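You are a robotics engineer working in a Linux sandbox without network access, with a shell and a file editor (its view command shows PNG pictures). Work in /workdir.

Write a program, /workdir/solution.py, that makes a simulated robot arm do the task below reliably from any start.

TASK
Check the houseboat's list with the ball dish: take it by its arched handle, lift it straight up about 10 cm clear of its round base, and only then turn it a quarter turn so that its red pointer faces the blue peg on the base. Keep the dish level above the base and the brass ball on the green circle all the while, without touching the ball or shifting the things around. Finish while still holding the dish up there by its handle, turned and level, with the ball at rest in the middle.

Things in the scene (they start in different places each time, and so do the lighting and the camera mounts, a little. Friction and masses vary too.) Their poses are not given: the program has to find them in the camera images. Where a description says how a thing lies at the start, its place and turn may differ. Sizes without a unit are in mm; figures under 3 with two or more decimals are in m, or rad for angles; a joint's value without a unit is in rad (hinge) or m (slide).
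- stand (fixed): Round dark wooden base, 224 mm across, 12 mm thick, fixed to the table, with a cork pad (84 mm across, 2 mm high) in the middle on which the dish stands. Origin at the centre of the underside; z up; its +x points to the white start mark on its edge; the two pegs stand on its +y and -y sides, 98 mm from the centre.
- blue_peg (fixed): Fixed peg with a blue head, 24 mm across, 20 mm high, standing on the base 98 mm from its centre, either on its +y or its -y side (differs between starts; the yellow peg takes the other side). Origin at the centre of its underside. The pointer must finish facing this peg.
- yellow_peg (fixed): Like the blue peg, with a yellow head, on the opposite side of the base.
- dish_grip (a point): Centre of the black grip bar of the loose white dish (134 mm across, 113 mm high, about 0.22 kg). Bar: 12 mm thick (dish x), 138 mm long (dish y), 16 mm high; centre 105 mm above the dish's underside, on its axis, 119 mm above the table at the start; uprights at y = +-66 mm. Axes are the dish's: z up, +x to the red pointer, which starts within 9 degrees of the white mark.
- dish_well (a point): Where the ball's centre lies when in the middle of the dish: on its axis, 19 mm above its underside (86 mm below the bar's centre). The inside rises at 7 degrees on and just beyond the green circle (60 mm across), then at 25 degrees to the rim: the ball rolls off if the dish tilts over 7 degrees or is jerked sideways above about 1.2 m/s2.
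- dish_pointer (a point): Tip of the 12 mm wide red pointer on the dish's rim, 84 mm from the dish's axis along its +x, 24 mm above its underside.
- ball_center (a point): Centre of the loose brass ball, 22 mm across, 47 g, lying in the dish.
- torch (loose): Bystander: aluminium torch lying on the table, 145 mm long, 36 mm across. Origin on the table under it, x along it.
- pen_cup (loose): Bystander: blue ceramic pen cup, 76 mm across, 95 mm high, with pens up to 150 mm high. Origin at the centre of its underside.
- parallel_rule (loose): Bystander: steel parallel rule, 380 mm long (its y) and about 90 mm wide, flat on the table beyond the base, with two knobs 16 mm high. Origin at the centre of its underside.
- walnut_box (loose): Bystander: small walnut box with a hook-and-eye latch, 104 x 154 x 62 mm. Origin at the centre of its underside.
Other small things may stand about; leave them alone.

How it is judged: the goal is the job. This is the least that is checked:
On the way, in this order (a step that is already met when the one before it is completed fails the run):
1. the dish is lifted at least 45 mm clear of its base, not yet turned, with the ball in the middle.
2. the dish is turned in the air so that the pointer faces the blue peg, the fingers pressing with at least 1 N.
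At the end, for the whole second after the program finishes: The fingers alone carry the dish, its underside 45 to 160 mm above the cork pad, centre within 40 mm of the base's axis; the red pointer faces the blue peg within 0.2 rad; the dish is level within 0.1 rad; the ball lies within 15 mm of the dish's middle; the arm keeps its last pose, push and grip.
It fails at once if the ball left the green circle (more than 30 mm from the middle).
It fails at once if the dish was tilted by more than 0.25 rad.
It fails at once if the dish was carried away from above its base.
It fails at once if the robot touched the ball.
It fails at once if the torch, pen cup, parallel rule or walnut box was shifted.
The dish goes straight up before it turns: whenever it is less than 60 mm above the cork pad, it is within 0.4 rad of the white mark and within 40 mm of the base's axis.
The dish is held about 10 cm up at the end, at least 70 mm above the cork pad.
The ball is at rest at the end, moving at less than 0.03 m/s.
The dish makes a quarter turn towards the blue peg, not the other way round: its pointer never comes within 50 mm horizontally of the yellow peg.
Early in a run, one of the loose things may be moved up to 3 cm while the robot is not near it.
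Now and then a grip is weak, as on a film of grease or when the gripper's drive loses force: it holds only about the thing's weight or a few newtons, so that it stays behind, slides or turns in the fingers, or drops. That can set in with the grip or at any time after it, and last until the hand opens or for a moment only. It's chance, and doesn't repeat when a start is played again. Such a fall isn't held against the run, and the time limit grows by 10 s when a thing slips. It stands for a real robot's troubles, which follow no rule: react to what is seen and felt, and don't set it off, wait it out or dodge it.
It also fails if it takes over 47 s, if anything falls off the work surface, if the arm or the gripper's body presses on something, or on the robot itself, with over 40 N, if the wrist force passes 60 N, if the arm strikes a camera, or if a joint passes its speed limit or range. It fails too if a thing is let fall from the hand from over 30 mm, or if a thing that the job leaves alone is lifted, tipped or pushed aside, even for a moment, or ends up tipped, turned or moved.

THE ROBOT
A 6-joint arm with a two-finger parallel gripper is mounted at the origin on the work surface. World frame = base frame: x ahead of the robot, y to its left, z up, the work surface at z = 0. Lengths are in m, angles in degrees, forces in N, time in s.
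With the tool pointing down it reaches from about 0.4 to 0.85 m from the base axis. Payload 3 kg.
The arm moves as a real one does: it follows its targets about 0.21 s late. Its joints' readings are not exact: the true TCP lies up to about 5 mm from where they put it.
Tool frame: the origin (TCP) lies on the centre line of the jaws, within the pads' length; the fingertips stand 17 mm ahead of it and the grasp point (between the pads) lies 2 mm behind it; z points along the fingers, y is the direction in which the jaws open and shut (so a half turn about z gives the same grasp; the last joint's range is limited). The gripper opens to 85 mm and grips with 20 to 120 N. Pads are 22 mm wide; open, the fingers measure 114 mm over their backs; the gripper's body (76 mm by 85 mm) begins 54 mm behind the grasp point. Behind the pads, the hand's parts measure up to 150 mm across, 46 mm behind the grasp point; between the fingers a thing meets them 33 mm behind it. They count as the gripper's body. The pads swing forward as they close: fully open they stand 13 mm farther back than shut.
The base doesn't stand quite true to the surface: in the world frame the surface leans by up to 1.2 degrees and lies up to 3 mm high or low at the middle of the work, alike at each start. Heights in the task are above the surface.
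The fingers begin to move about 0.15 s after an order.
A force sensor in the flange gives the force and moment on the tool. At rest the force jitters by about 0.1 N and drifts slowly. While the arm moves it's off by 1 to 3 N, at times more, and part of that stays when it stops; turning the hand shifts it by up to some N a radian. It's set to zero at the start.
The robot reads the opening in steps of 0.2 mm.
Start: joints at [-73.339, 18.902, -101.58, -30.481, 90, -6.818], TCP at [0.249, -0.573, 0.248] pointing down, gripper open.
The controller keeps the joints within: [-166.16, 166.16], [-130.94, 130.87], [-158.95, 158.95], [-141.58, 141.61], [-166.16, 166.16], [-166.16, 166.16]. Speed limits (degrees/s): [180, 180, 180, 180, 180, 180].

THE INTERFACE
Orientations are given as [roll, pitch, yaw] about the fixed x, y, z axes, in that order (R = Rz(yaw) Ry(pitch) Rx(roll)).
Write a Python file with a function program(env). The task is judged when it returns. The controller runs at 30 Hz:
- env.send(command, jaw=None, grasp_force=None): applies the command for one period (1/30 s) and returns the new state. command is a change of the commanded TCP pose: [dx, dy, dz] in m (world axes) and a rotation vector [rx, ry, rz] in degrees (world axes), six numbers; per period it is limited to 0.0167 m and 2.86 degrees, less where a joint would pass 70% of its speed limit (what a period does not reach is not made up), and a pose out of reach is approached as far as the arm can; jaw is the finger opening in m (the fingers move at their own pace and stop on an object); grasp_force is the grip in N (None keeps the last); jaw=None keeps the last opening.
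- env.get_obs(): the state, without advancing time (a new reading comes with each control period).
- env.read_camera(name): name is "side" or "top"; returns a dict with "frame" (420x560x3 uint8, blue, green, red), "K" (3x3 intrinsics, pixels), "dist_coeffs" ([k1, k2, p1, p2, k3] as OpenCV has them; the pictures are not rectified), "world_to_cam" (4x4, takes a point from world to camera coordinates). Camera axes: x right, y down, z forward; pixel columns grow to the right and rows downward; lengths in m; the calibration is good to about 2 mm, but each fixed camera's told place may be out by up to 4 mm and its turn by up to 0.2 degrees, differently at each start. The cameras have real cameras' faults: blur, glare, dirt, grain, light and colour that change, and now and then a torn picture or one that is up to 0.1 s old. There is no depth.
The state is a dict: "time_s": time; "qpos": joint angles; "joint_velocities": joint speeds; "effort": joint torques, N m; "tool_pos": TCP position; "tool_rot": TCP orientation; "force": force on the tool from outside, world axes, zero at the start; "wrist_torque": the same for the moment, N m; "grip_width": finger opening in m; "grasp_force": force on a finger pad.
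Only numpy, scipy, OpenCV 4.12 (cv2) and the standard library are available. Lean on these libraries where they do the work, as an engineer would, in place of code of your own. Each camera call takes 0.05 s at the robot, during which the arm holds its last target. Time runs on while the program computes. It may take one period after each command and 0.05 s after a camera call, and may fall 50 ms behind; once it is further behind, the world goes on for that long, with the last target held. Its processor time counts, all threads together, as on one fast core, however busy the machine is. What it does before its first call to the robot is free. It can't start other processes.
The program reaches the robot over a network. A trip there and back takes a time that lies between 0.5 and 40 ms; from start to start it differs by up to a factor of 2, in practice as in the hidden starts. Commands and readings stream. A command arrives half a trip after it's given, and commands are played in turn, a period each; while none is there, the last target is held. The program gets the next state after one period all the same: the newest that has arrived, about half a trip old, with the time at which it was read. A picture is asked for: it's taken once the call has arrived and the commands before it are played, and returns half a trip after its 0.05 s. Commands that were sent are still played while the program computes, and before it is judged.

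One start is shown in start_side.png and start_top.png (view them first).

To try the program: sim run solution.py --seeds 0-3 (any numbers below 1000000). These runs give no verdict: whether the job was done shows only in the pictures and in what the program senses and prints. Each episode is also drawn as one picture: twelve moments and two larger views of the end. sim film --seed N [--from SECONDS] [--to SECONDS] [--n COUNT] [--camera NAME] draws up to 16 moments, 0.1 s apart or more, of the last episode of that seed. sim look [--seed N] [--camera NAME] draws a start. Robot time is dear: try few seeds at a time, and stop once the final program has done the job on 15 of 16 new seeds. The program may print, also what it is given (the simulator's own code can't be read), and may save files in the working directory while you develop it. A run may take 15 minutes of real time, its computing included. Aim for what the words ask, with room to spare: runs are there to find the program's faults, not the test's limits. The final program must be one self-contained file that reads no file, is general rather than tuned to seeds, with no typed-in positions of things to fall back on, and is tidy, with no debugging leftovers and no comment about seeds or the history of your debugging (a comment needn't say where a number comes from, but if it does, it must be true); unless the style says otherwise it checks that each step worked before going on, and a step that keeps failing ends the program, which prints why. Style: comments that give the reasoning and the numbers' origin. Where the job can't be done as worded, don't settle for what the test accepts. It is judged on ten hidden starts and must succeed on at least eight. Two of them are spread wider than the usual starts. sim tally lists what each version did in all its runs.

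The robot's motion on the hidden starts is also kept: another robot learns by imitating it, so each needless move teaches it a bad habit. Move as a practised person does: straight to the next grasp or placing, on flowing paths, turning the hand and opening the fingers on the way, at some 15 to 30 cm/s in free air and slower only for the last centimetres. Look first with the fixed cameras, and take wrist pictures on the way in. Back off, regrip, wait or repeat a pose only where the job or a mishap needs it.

View /workdir/start_side.png

View /workdir/start_top.png

```bash
cd /workdir; ls -la; sim --help; sim run --help; sim look --help; sim film --help; nproc; python3 -c "import cv2,scipy,numpy;print(cv2.__version__,scipy.__version__,numpy.__version__)"
```

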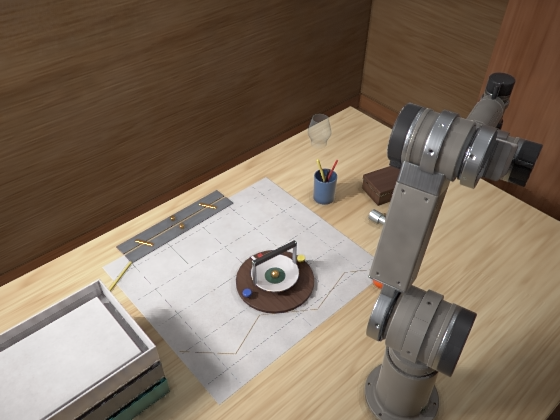

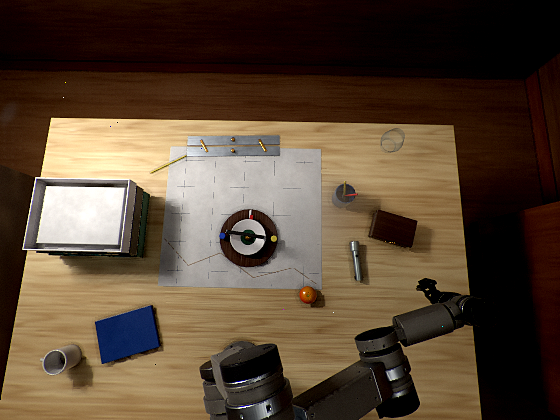

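```text
total 608
drwxr-xr-x  3 agent agent   4096 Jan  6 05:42 .
drwxr-xr-x 23 root  root    4096 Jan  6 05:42 ..
drwxr-xr-x  2 agent agent   4096 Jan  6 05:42 pics
-rw-r--r--  1 agent agent 293954 Jan  1  1970 start_side.png
-rw-r--r--  1 agent agent 314082 Jan  1  1970 start_top.png
usage: sim [-h] {run,look,film,tally} ...

positional arguments:
  {run,look,film,tally}

options:
  -h, --help            show this help message and exit
usage: sim run [-h] [--seeds SEEDS] [--film] program

positional arguments:
  program

options:
  -h, --help     show this help message and exit
  --seeds SEEDS
  --film
usage: sim look [-h] [--seed SEED] [--camera CAMERA]

options:
  -h, --help       show this help message and exit
  --seed SEED
  --camera CAMERA
usage: sim film [-h] [--seed SEED] [--from START] [--to STOP] [--n N]
                [--camera CAMERA]

options:
  -h, --help       show this help message and exit
  --seed SEED
  --from START
  --to STOP
  --n N
  --camera CAMERA
4
4.12.0 1.16.1 2.3.5
```

```bash
cd /workdir; mkdir -p data; cat > grab.py <<'E'
import numpy as np, pickle, time, os
def program(env):
    o=env.get_obs(); 
    d={'obs':o,'side':[],'top':[]}
    for i in range(3):
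        for c in ('side','top'):
            d[c].append(env.read_camera(c))
    n=len(os.listdir('data'))
    pickle.dump(d,open('data/g_%d.pkl'%int(d['top'][0]['frame'].sum()),'wb'))
    print(int(d['top'][0]['frame'].sum()))
    print(o)
    for c in ('side','top'):
        print({k:v for k,v in d[c][0].items() if k!='frame'})
E
sim run grab.py --seeds 0-1; ls data pics; sim look --seed 2; sim tally
```

```text
seed 0: ran (1.67 s)
  peaks (forces smoothed over 0.04 s; joint_speed as a share of its limit): {'wrist_N': 0.03, 'joint_speed': 0.0}
  printed:
    63639994
    {'time_s': 0.0, 'qpos': array([ -73.3434178 ,   18.92933705, -101.60000747,  -30.46234907,
             90.00017785,   -6.82004812]), 'joint_velocities': array([ 0.04772834, -0.02818385, -0.10944929, -0.03154585, -0.0697703 ,
           -0.0102486 ]), 'effort': array([ 1.40486280e-01, -4.96090691e+01,  2.28046635e+01, -5.67357561e+00,
           -8.56143485e-03,  2.24819496e-02]), 'tool_pos': array([ 0.2488968 , -0.57307257,  0.24774478]), 'tool_rot': array([-1.79991868e+02,  6.65002694e-02, -6.65233651e+01]), 'force': array([0., 0., 0.]), 'wrist_torque': array([-4.02279082e-05, -5.66019520e-04,  3.42391094e-04]), 'grasp_force': 0.0, 'grip_width': 0.085337}
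    {'K': array([[525.4375,   0.    , 290.525 ],
           [  0.    , 525.4375, 213.35  ],
           [  0.    ,   0.    ,   1.    ]]), 'dist_coeffs': array([0.0734, 0.    , 0.    , 0.    , 0.    ]), 'world_to_cam': array([[-6.89853841e-01, -7.23948494e-01,  5.05721593e-04,
             2.73436541e-01],
           [-4.95607491e-01,  4.71757221e-01, -7.29258761e-01,
             4.15731550e-01],
           [ 5.27707204e-01, -5.03332597e-01, -6.84237827e-01,
             1.24866003e+00],
           [ 0.00000000e+00,  0.00000000e+00,  0.00000000e+00,
             1.00000000e+00]])}
    {'K': array([[320.88875,   0.     , 280.62   ],
           [  0.     , 320.94125, 202.71   ],
           [  0.     ,   0.     ,   1.     ]]), 'dist_coeffs': array([-3.283e-02,  3.659e-02, -2.300e-04,  3.000e-05, -1.260e-02]), 'world_to_cam': array([[ 0.0241187 , -0.9995854 ,  0.01572649, -0.16716943],
           [-0.9780631 , -0.02684938, -0.20657124,  0.55766947],
           [ 0.20690784, -0.01039927, -0.97830517,  1.13081564],
           [ 0.        ,  0.        ,  0.        ,  1.        ]])}
seed 1: ran (1.67 s)
  peaks (forces smoothed over 0.04 s; joint_speed as a share of its limit): {'wrist_N': 0.03, 'joint_speed': 0.0}
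  printed:
    74235880
    {'time_s': 0.0, 'qpos': array([ -73.34256075,   18.9301225 , -101.60120271,  -30.46320218,
             90.00041996,   -6.81778116]), 'joint_velocities': array([-0.01945053,  0.01917257, -0.09512119,  0.00484238,  0.11716754,
            0.07451572]), 'effort': array([  0.15265386, -49.68264643,  22.83243415,  -5.66524289,
             0.05344186,   0.0522892 ]), 'tool_pos': array([ 0.2489048 , -0.57306383,  0.24772923]), 'tool_rot': array([-1.79991496e+02,  6.75914608e-02, -6.65247748e+01]), 'force': array([0., 0., 0.]), 'wrist_torque': array([0.00656049, 0.00437341, 0.00247206]), 'grasp_force': 0.0, 'grip_width': 0.085337}
    {'K': array([[525.4375,   0.    , 290.525 ],
           [  0.    , 525.4375, 213.35  ],
           [  0.    ,   0.    ,   1.    ]]), 'dist_coeffs': array([0.0734, 0.    , 0.    , 0.    , 0.    ]), 'world_to_cam': array([[-0.69908072, -0.71503616,  0.00307117,  0.27219434],
           [-0.49301586,  0.47889482, -0.72635743,  0.41467748],
           [ 0.51790106, -0.50929661, -0.6873103 ,  1.24067066],
           [ 0.        ,  0.        ,  0.        ,  1.        ]])}
    {'K': array([[320.88875,   0.     , 280.62   ],
           [  0.     , 320.94125, 202.71   ],
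           [  0.     ,   0.     ,   1.     ]]), 'dist_coeffs': array([-3.283e-02,  3.659e-02, -2.300e-04,  3.000e-05, -1.260e-02]), 'world_to_cam': array([[-0.12091763, -0.99260014,  0.01113028, -0.09481285],
           [-0.96960368,  0.11569866, -0.21559807,  0.58200684],
           [ 0.21271491, -0.03686157, -0.97641876,  1.10692367],
           [ 0.        ,  0.        ,  0.        ,  1.        ]])}
2 run
data:
g_63639994.pkl
g_74235880.pkl

pics:
picture: /workdir/pics/look_1.png
version 1, grab.py: 2 runs, on seeds 0-1; peak wrist force 0 N, highest fall 0 mm, largest shift of a thing to be left alone 0 mm
The program as it stands hasn't run.
```

```bash
cd /workdir; for s in 3 4 5; do sim look --seed $s; done; sim look --seed 6 --camera top; cat > crop.py <<'E'
import pickle,glob,cv2,numpy as np
rows=[]
for f in sorted(glob.glob('data/g_*.pkl')):
    d=pickle.load(open(f,'rb'))
    cv2.imwrite(f[:-4]+'.png',np.hstack([d['side'][0]['frame'],d['top'][0]['frame']]))
E
python3 crop.py; python3 -c "
import cv2,glob,numpy as np
cv2.imwrite('/tmp/a.png',np.vstack([cv2.imread(f) for f in sorted(glob.glob('data/*.png'))]))
for f in sorted(glob.glob('pics/*')): print(f,cv2.imread(f).shape)"
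```

View /tmp/a.png

View /workdir/pics/look_1.png

```text
picture: /workdir/pics/look_2.png
picture: /workdir/pics/look_3.png
picture: /workdir/pics/look_4.png
picture: /workdir/pics/look_5.png
pics/look_1.png (420, 560, 3)
pics/look_2.png (420, 560, 3)
pics/look_3.png (420, 560, 3)
pics/look_4.png (420, 560, 3)
pics/look_5.png (420, 560, 3)
```

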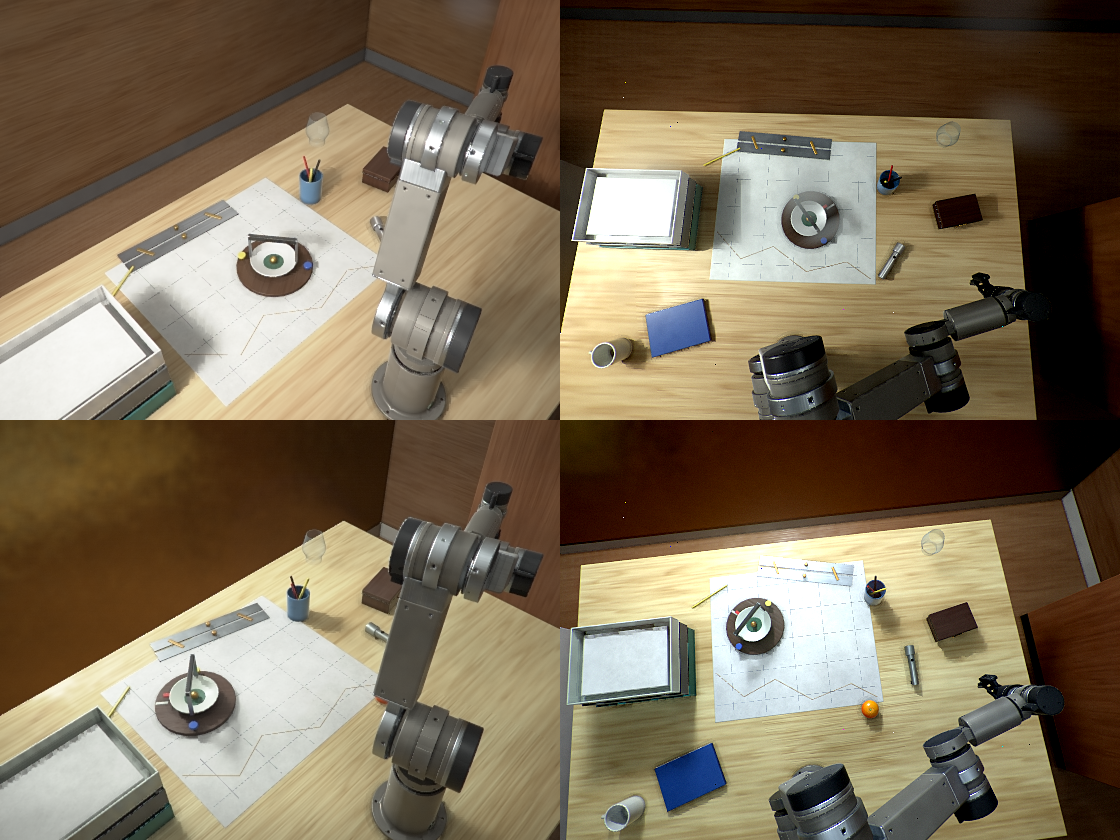

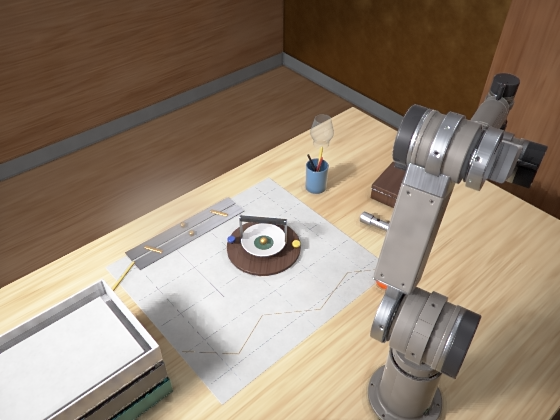

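```bash
cd /workdir; sed -i 's/^    print(o)//; s/^        print({k.*/        pass/' grab.py; sim run grab.py --seeds 2-13 | grep -E '^seed|^    [0-9]' | paste - - | tee g.txt; awk '{print "mv data/g_"$NF".pkl data/s"$2+0".pkl"}' g.txt | sh; mv data/g_63639994.pkl data/s0.pkl; mv data/g_74235880.pkl data/s1.pkl; rm data/*.png
python3 -c "
import cv2,pickle,numpy as np
D=[pickle.load(open('data/s%d.pkl'%i,'rb')) for i in range(2,14)]
for c in ('top','side'):
  cv2.imwrite('/tmp/%s.png'%c,np.vstack([np.hstack([D[r*3+k][c][0]['frame'] for k in range(3)]) for r in range(4)]))
"
```

View /tmp/top.png

View /tmp/side.png

```text
seed 2: ran (1.66 s)	    58308833
seed 3: ran (1.65 s)	    59659857
seed 4: ran (1.66 s)	    59043723
seed 5: ran (1.67 s)	    85098233
seed 6: ran (1.66 s)	    69861133
seed 7: ran (1.66 s)	    60988372
seed 8: ran (1.66 s)	    55429962
seed 9: ran (1.64 s)	    104567776
seed 10: ran (1.66 s)	    66864820
seed 11: ran (1.67 s)	    114986931
seed 12: ran (1.65 s)	    64586913
seed 13: ran (1.65 s)	    55344616
```

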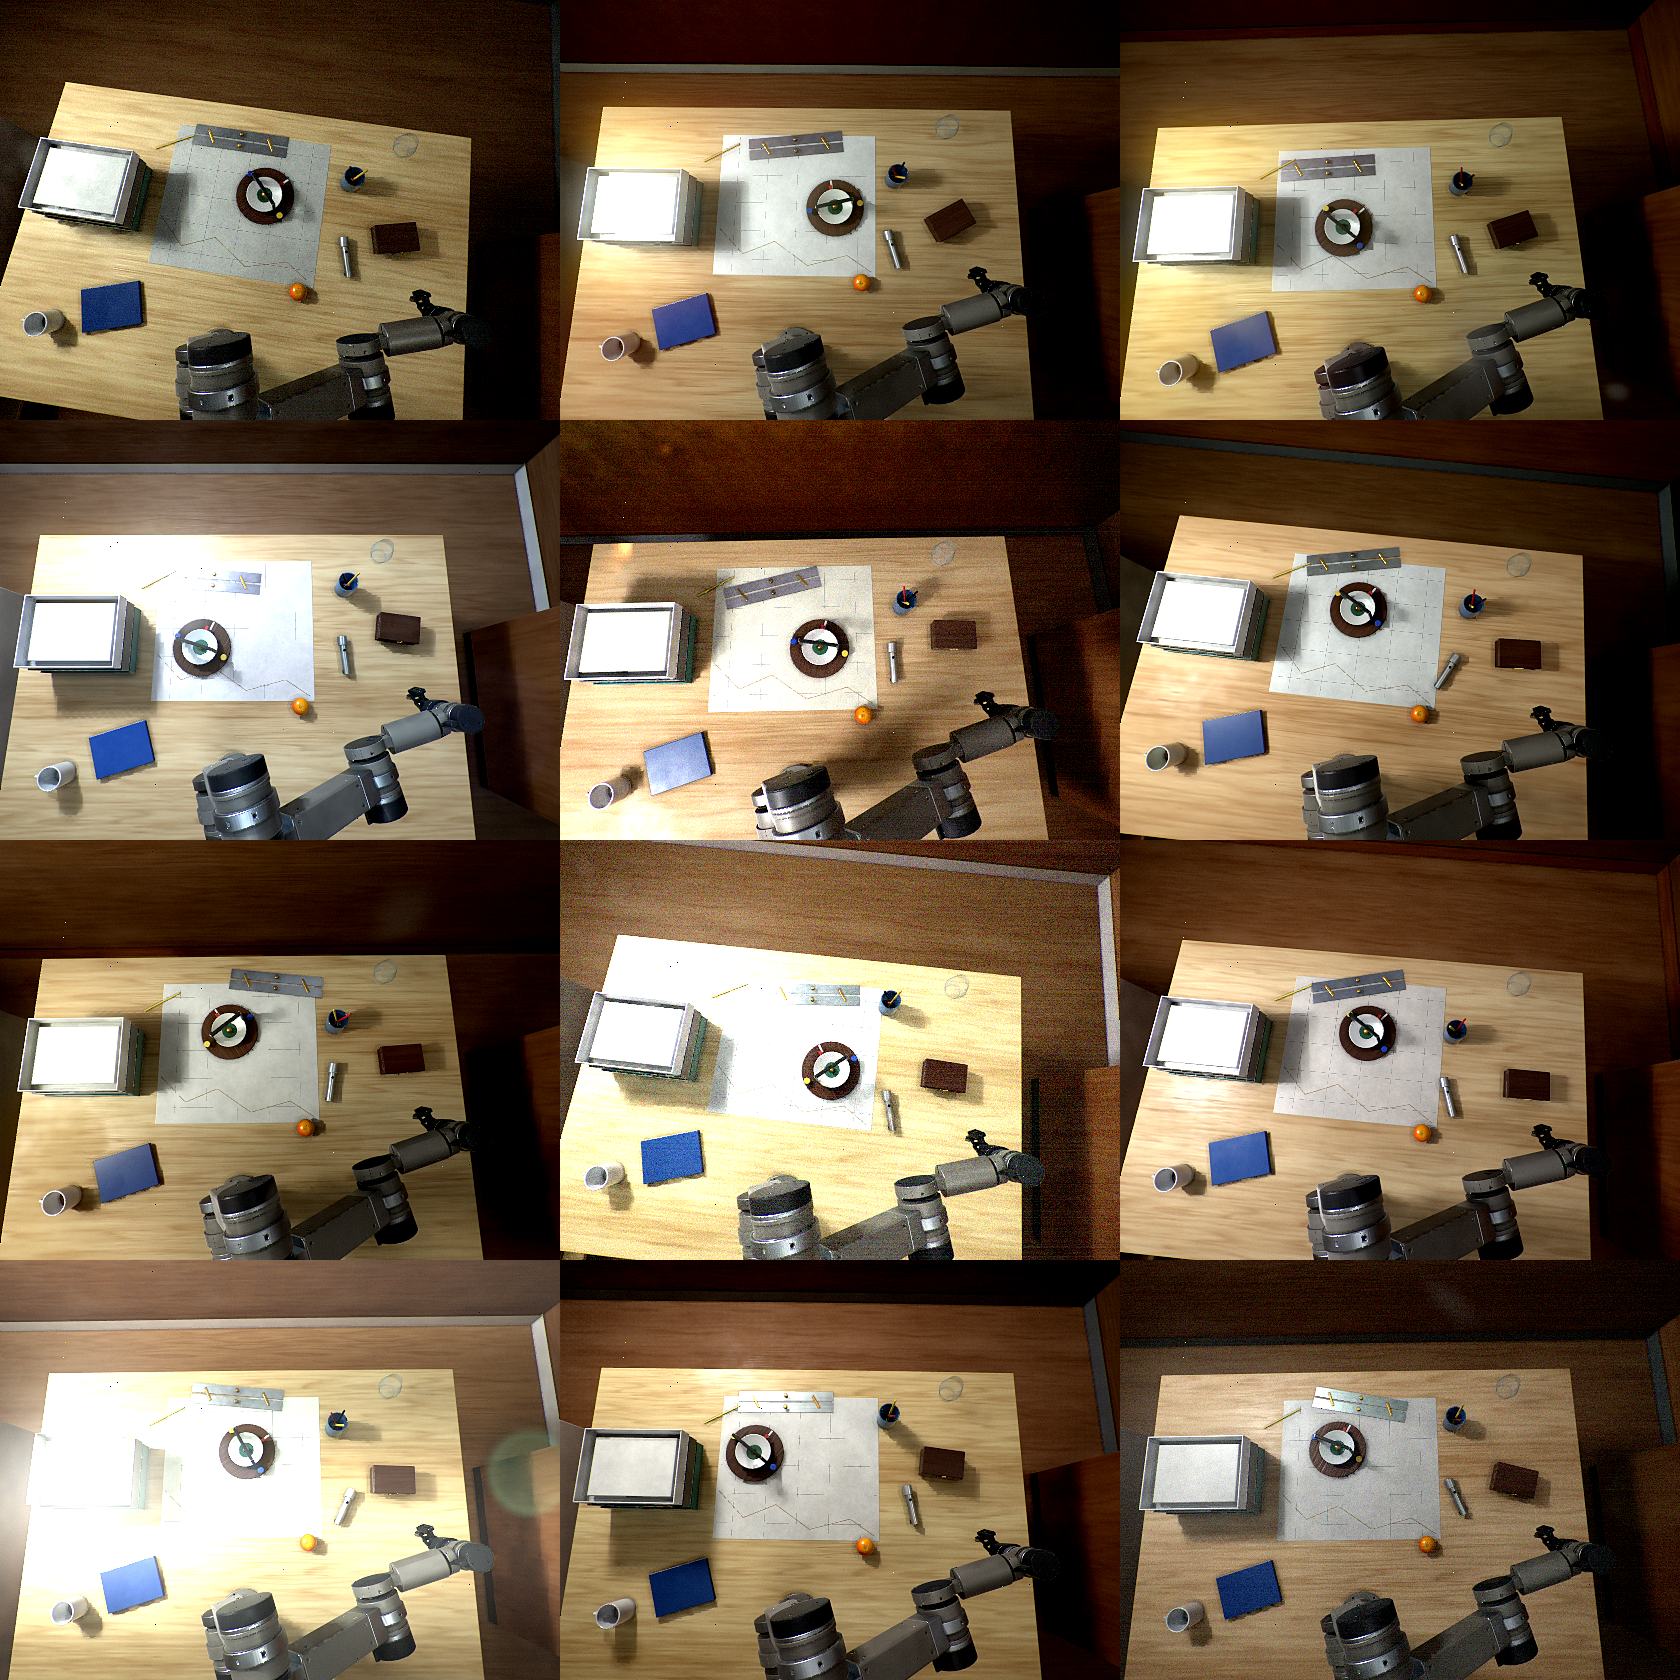

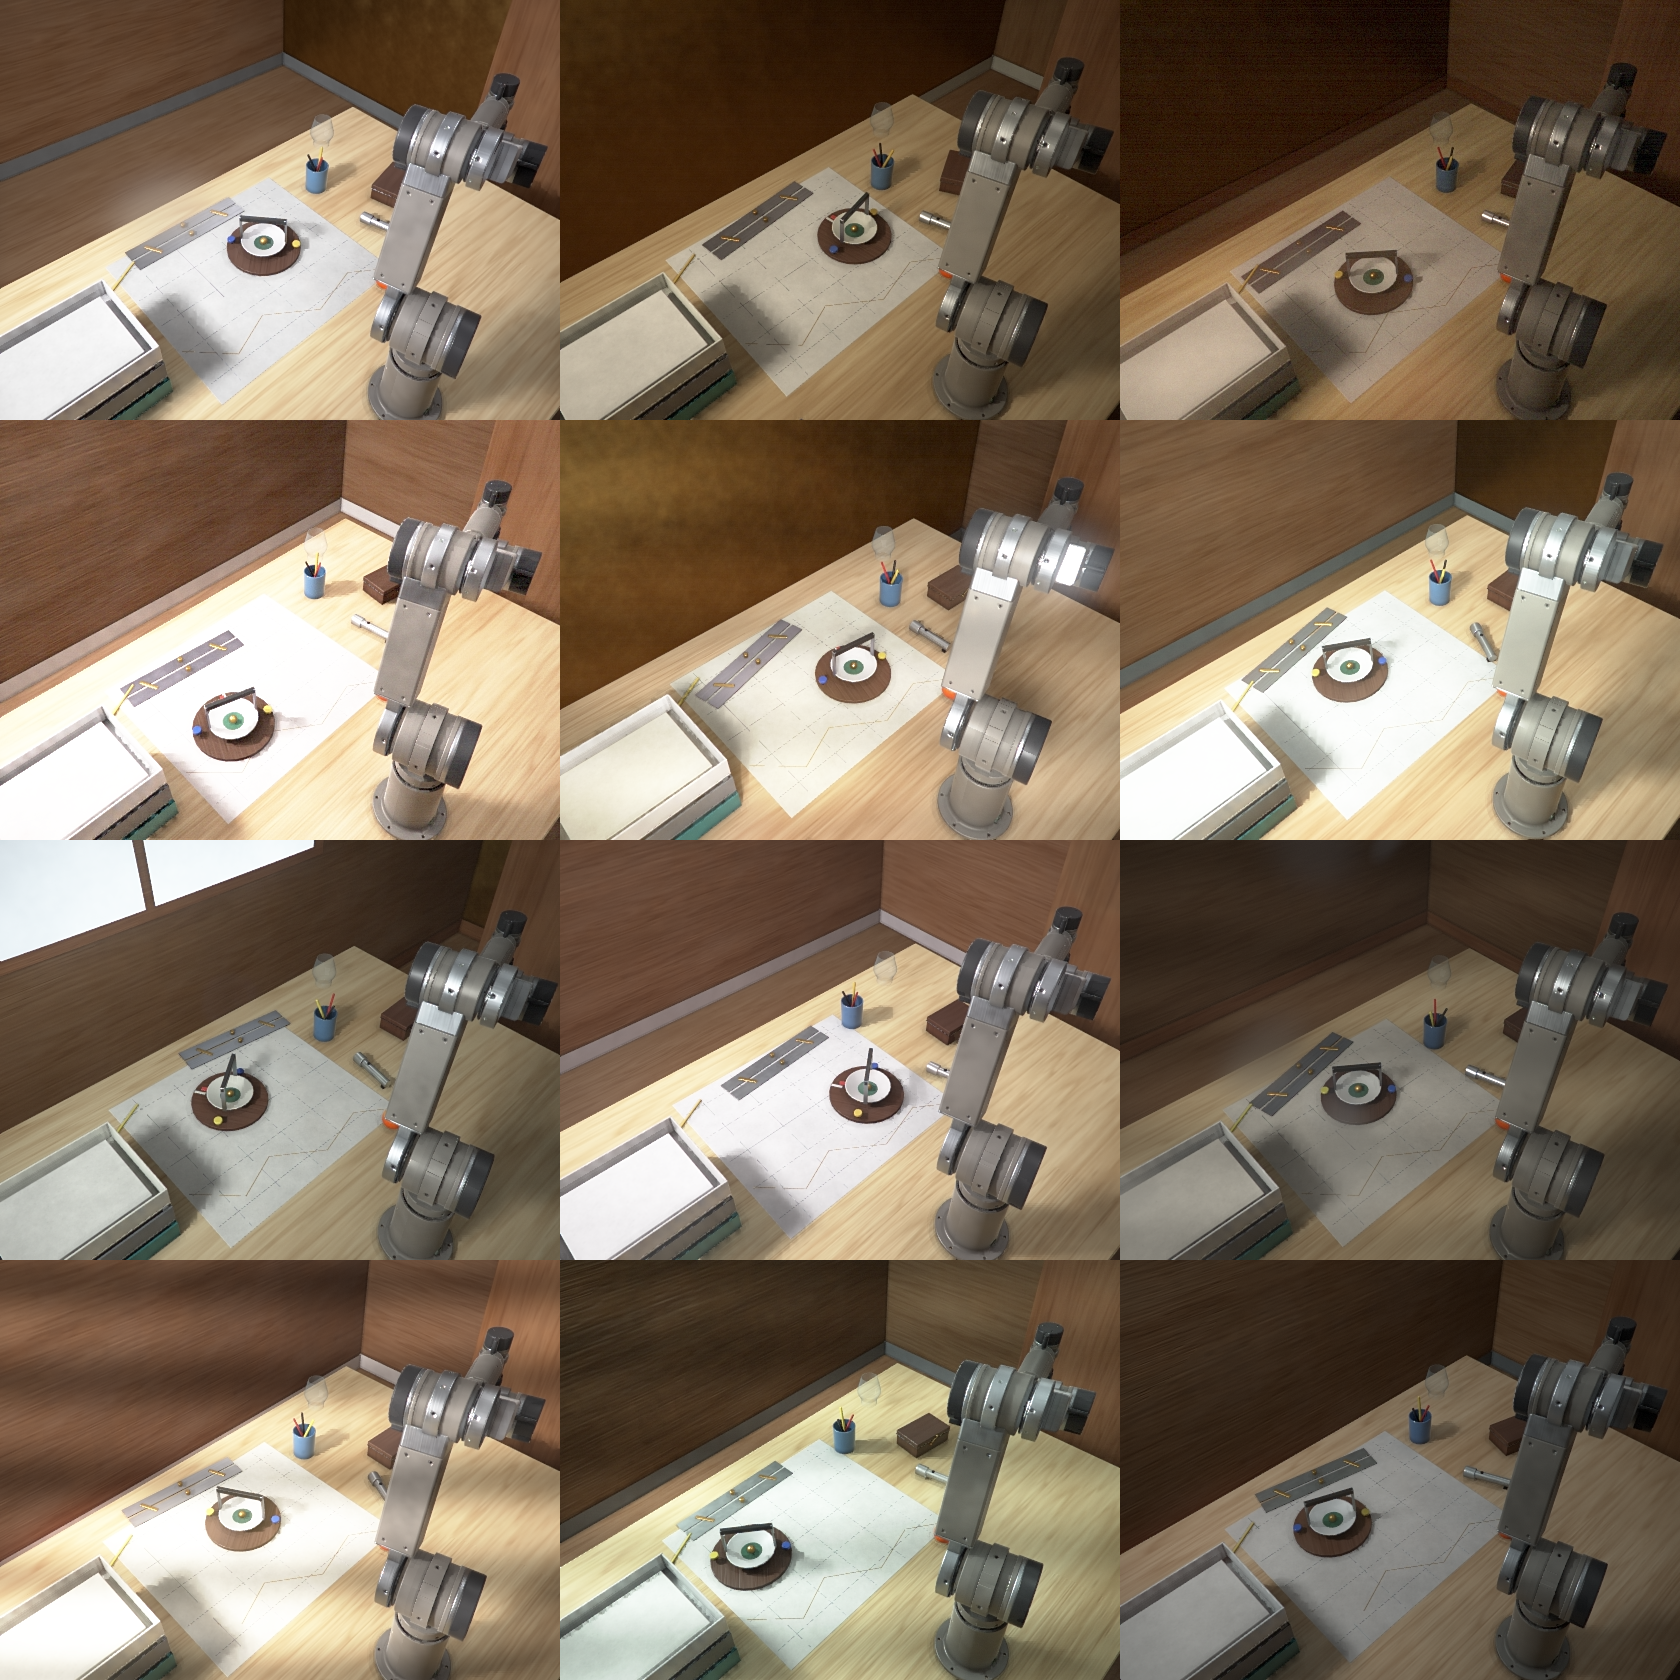

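```bash
cd /workdir; cat > z.py <<'E'
import cv2,pickle,numpy as np
def proj(c,P):
    T=c['world_to_cam'];p=P@T[:3,:3].T+T[:3,3];x=p[...,0]/p[...,2];y=p[...,1]/p[...,2]
    k1,k2,p1,p2,k3=c['dist_coeffs'];r=x*x+y*y;f=1+r*(k1+r*(k2+r*k3))
    K=c['K'];return np.stack([K[0,0]*(x*f+2*p1*x*y+p2*(r+2*x*x))+K[0,2],K[1,1]*(y*f+p1*(r+2*y*y)+2*p2*x*y)+K[1,2]],-1)
xs=np.arange(0.15,1.05,0.004);ys=np.arange(-0.7,0.7,0.004)
X,Y=np.meshgrid(xs,ys,indexing='ij')
r=np.hypot(*np.mgrid[-32:33,-32:33])*0.004
t=np.where(r<0.03,0.3,np.where(r<0.067,1,np.where(r<0.112,0.,0.8))).astype('f')
out={'top':[],'side':[]}
for i in range(14):
    d=pickle.load(open('data/s%d.pkl'%i,'rb'));S=0
    for n in out:
        c=d[n][0];uv=proj(c,np.stack([X,Y,X*0+0.022],-1)).astype('f')
        g=cv2.remap(cv2.cvtColor(c['frame'],6),uv,None,1).astype('f')
        S=S+cv2.matchTemplate(g,t,cv2.TM_CCOEFF_NORMED)
    a,b=np.unravel_index(S.argmax(),S.shape);p=np.array([xs[a+32],ys[b+32],0.03]);m=S.max()
    S[max(a-15,0):a+15,max(b-15,0):b+15]=0
    print(i,p,m,S.max())
    for n in out:
        u,v=proj(d[n][0],p).astype(int);h=36 if n=='top' else 48
        f=np.mean([c['frame'] for c in d[n]],0).astype('u1')
        out[n].append(cv2.resize(f[v-h:v+h,u-h:u+h],(432,432),interpolation=cv2.INTER_CUBIC))
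for n in out: cv2.imwrite('/tmp/%s.png'%n,np.vstack([np.hstack(out[n][r*4:r*4+4]) for r in range(3)]))
E
python3 z.py
```

View /tmp/top.png

View /tmp/side.png

```text
0 [ 0.506 -0.036  0.03 ] 1.4069514 0.41554776
1 [0.606 0.16  0.03 ] 1.2045953 0.4423091
2 [ 0.586 -0.06   0.03 ] 1.4362348 0.45511752
3 [ 0.534 -0.136  0.03 ] 1.3624117 0.43883651
4 [0.502 0.06  0.03 ] 1.4317071 0.40596098
5 [0.474 0.144 0.03 ] 1.4246508 0.37712055
6 [ 0.498 -0.084  0.03 ] 1.4556804 0.36256942
7 [0.618 0.036 0.03 ] 1.4717908 0.41618127
8 [0.622 0.048 0.03 ] 1.3210093 0.36099106
9 [ 0.478 -0.116  0.03 ] 1.3460114 0.3819626
10 [0.61  0.012 0.03 ] 1.4335184 0.41108045
11 [0.602 0.004 0.03 ] 1.330668 0.35815546
12 [0.594 0.192 0.03 ] 1.3814919 0.36778092
13 [0.622 0.104 0.03 ] 1.3355854 0.35201353
```

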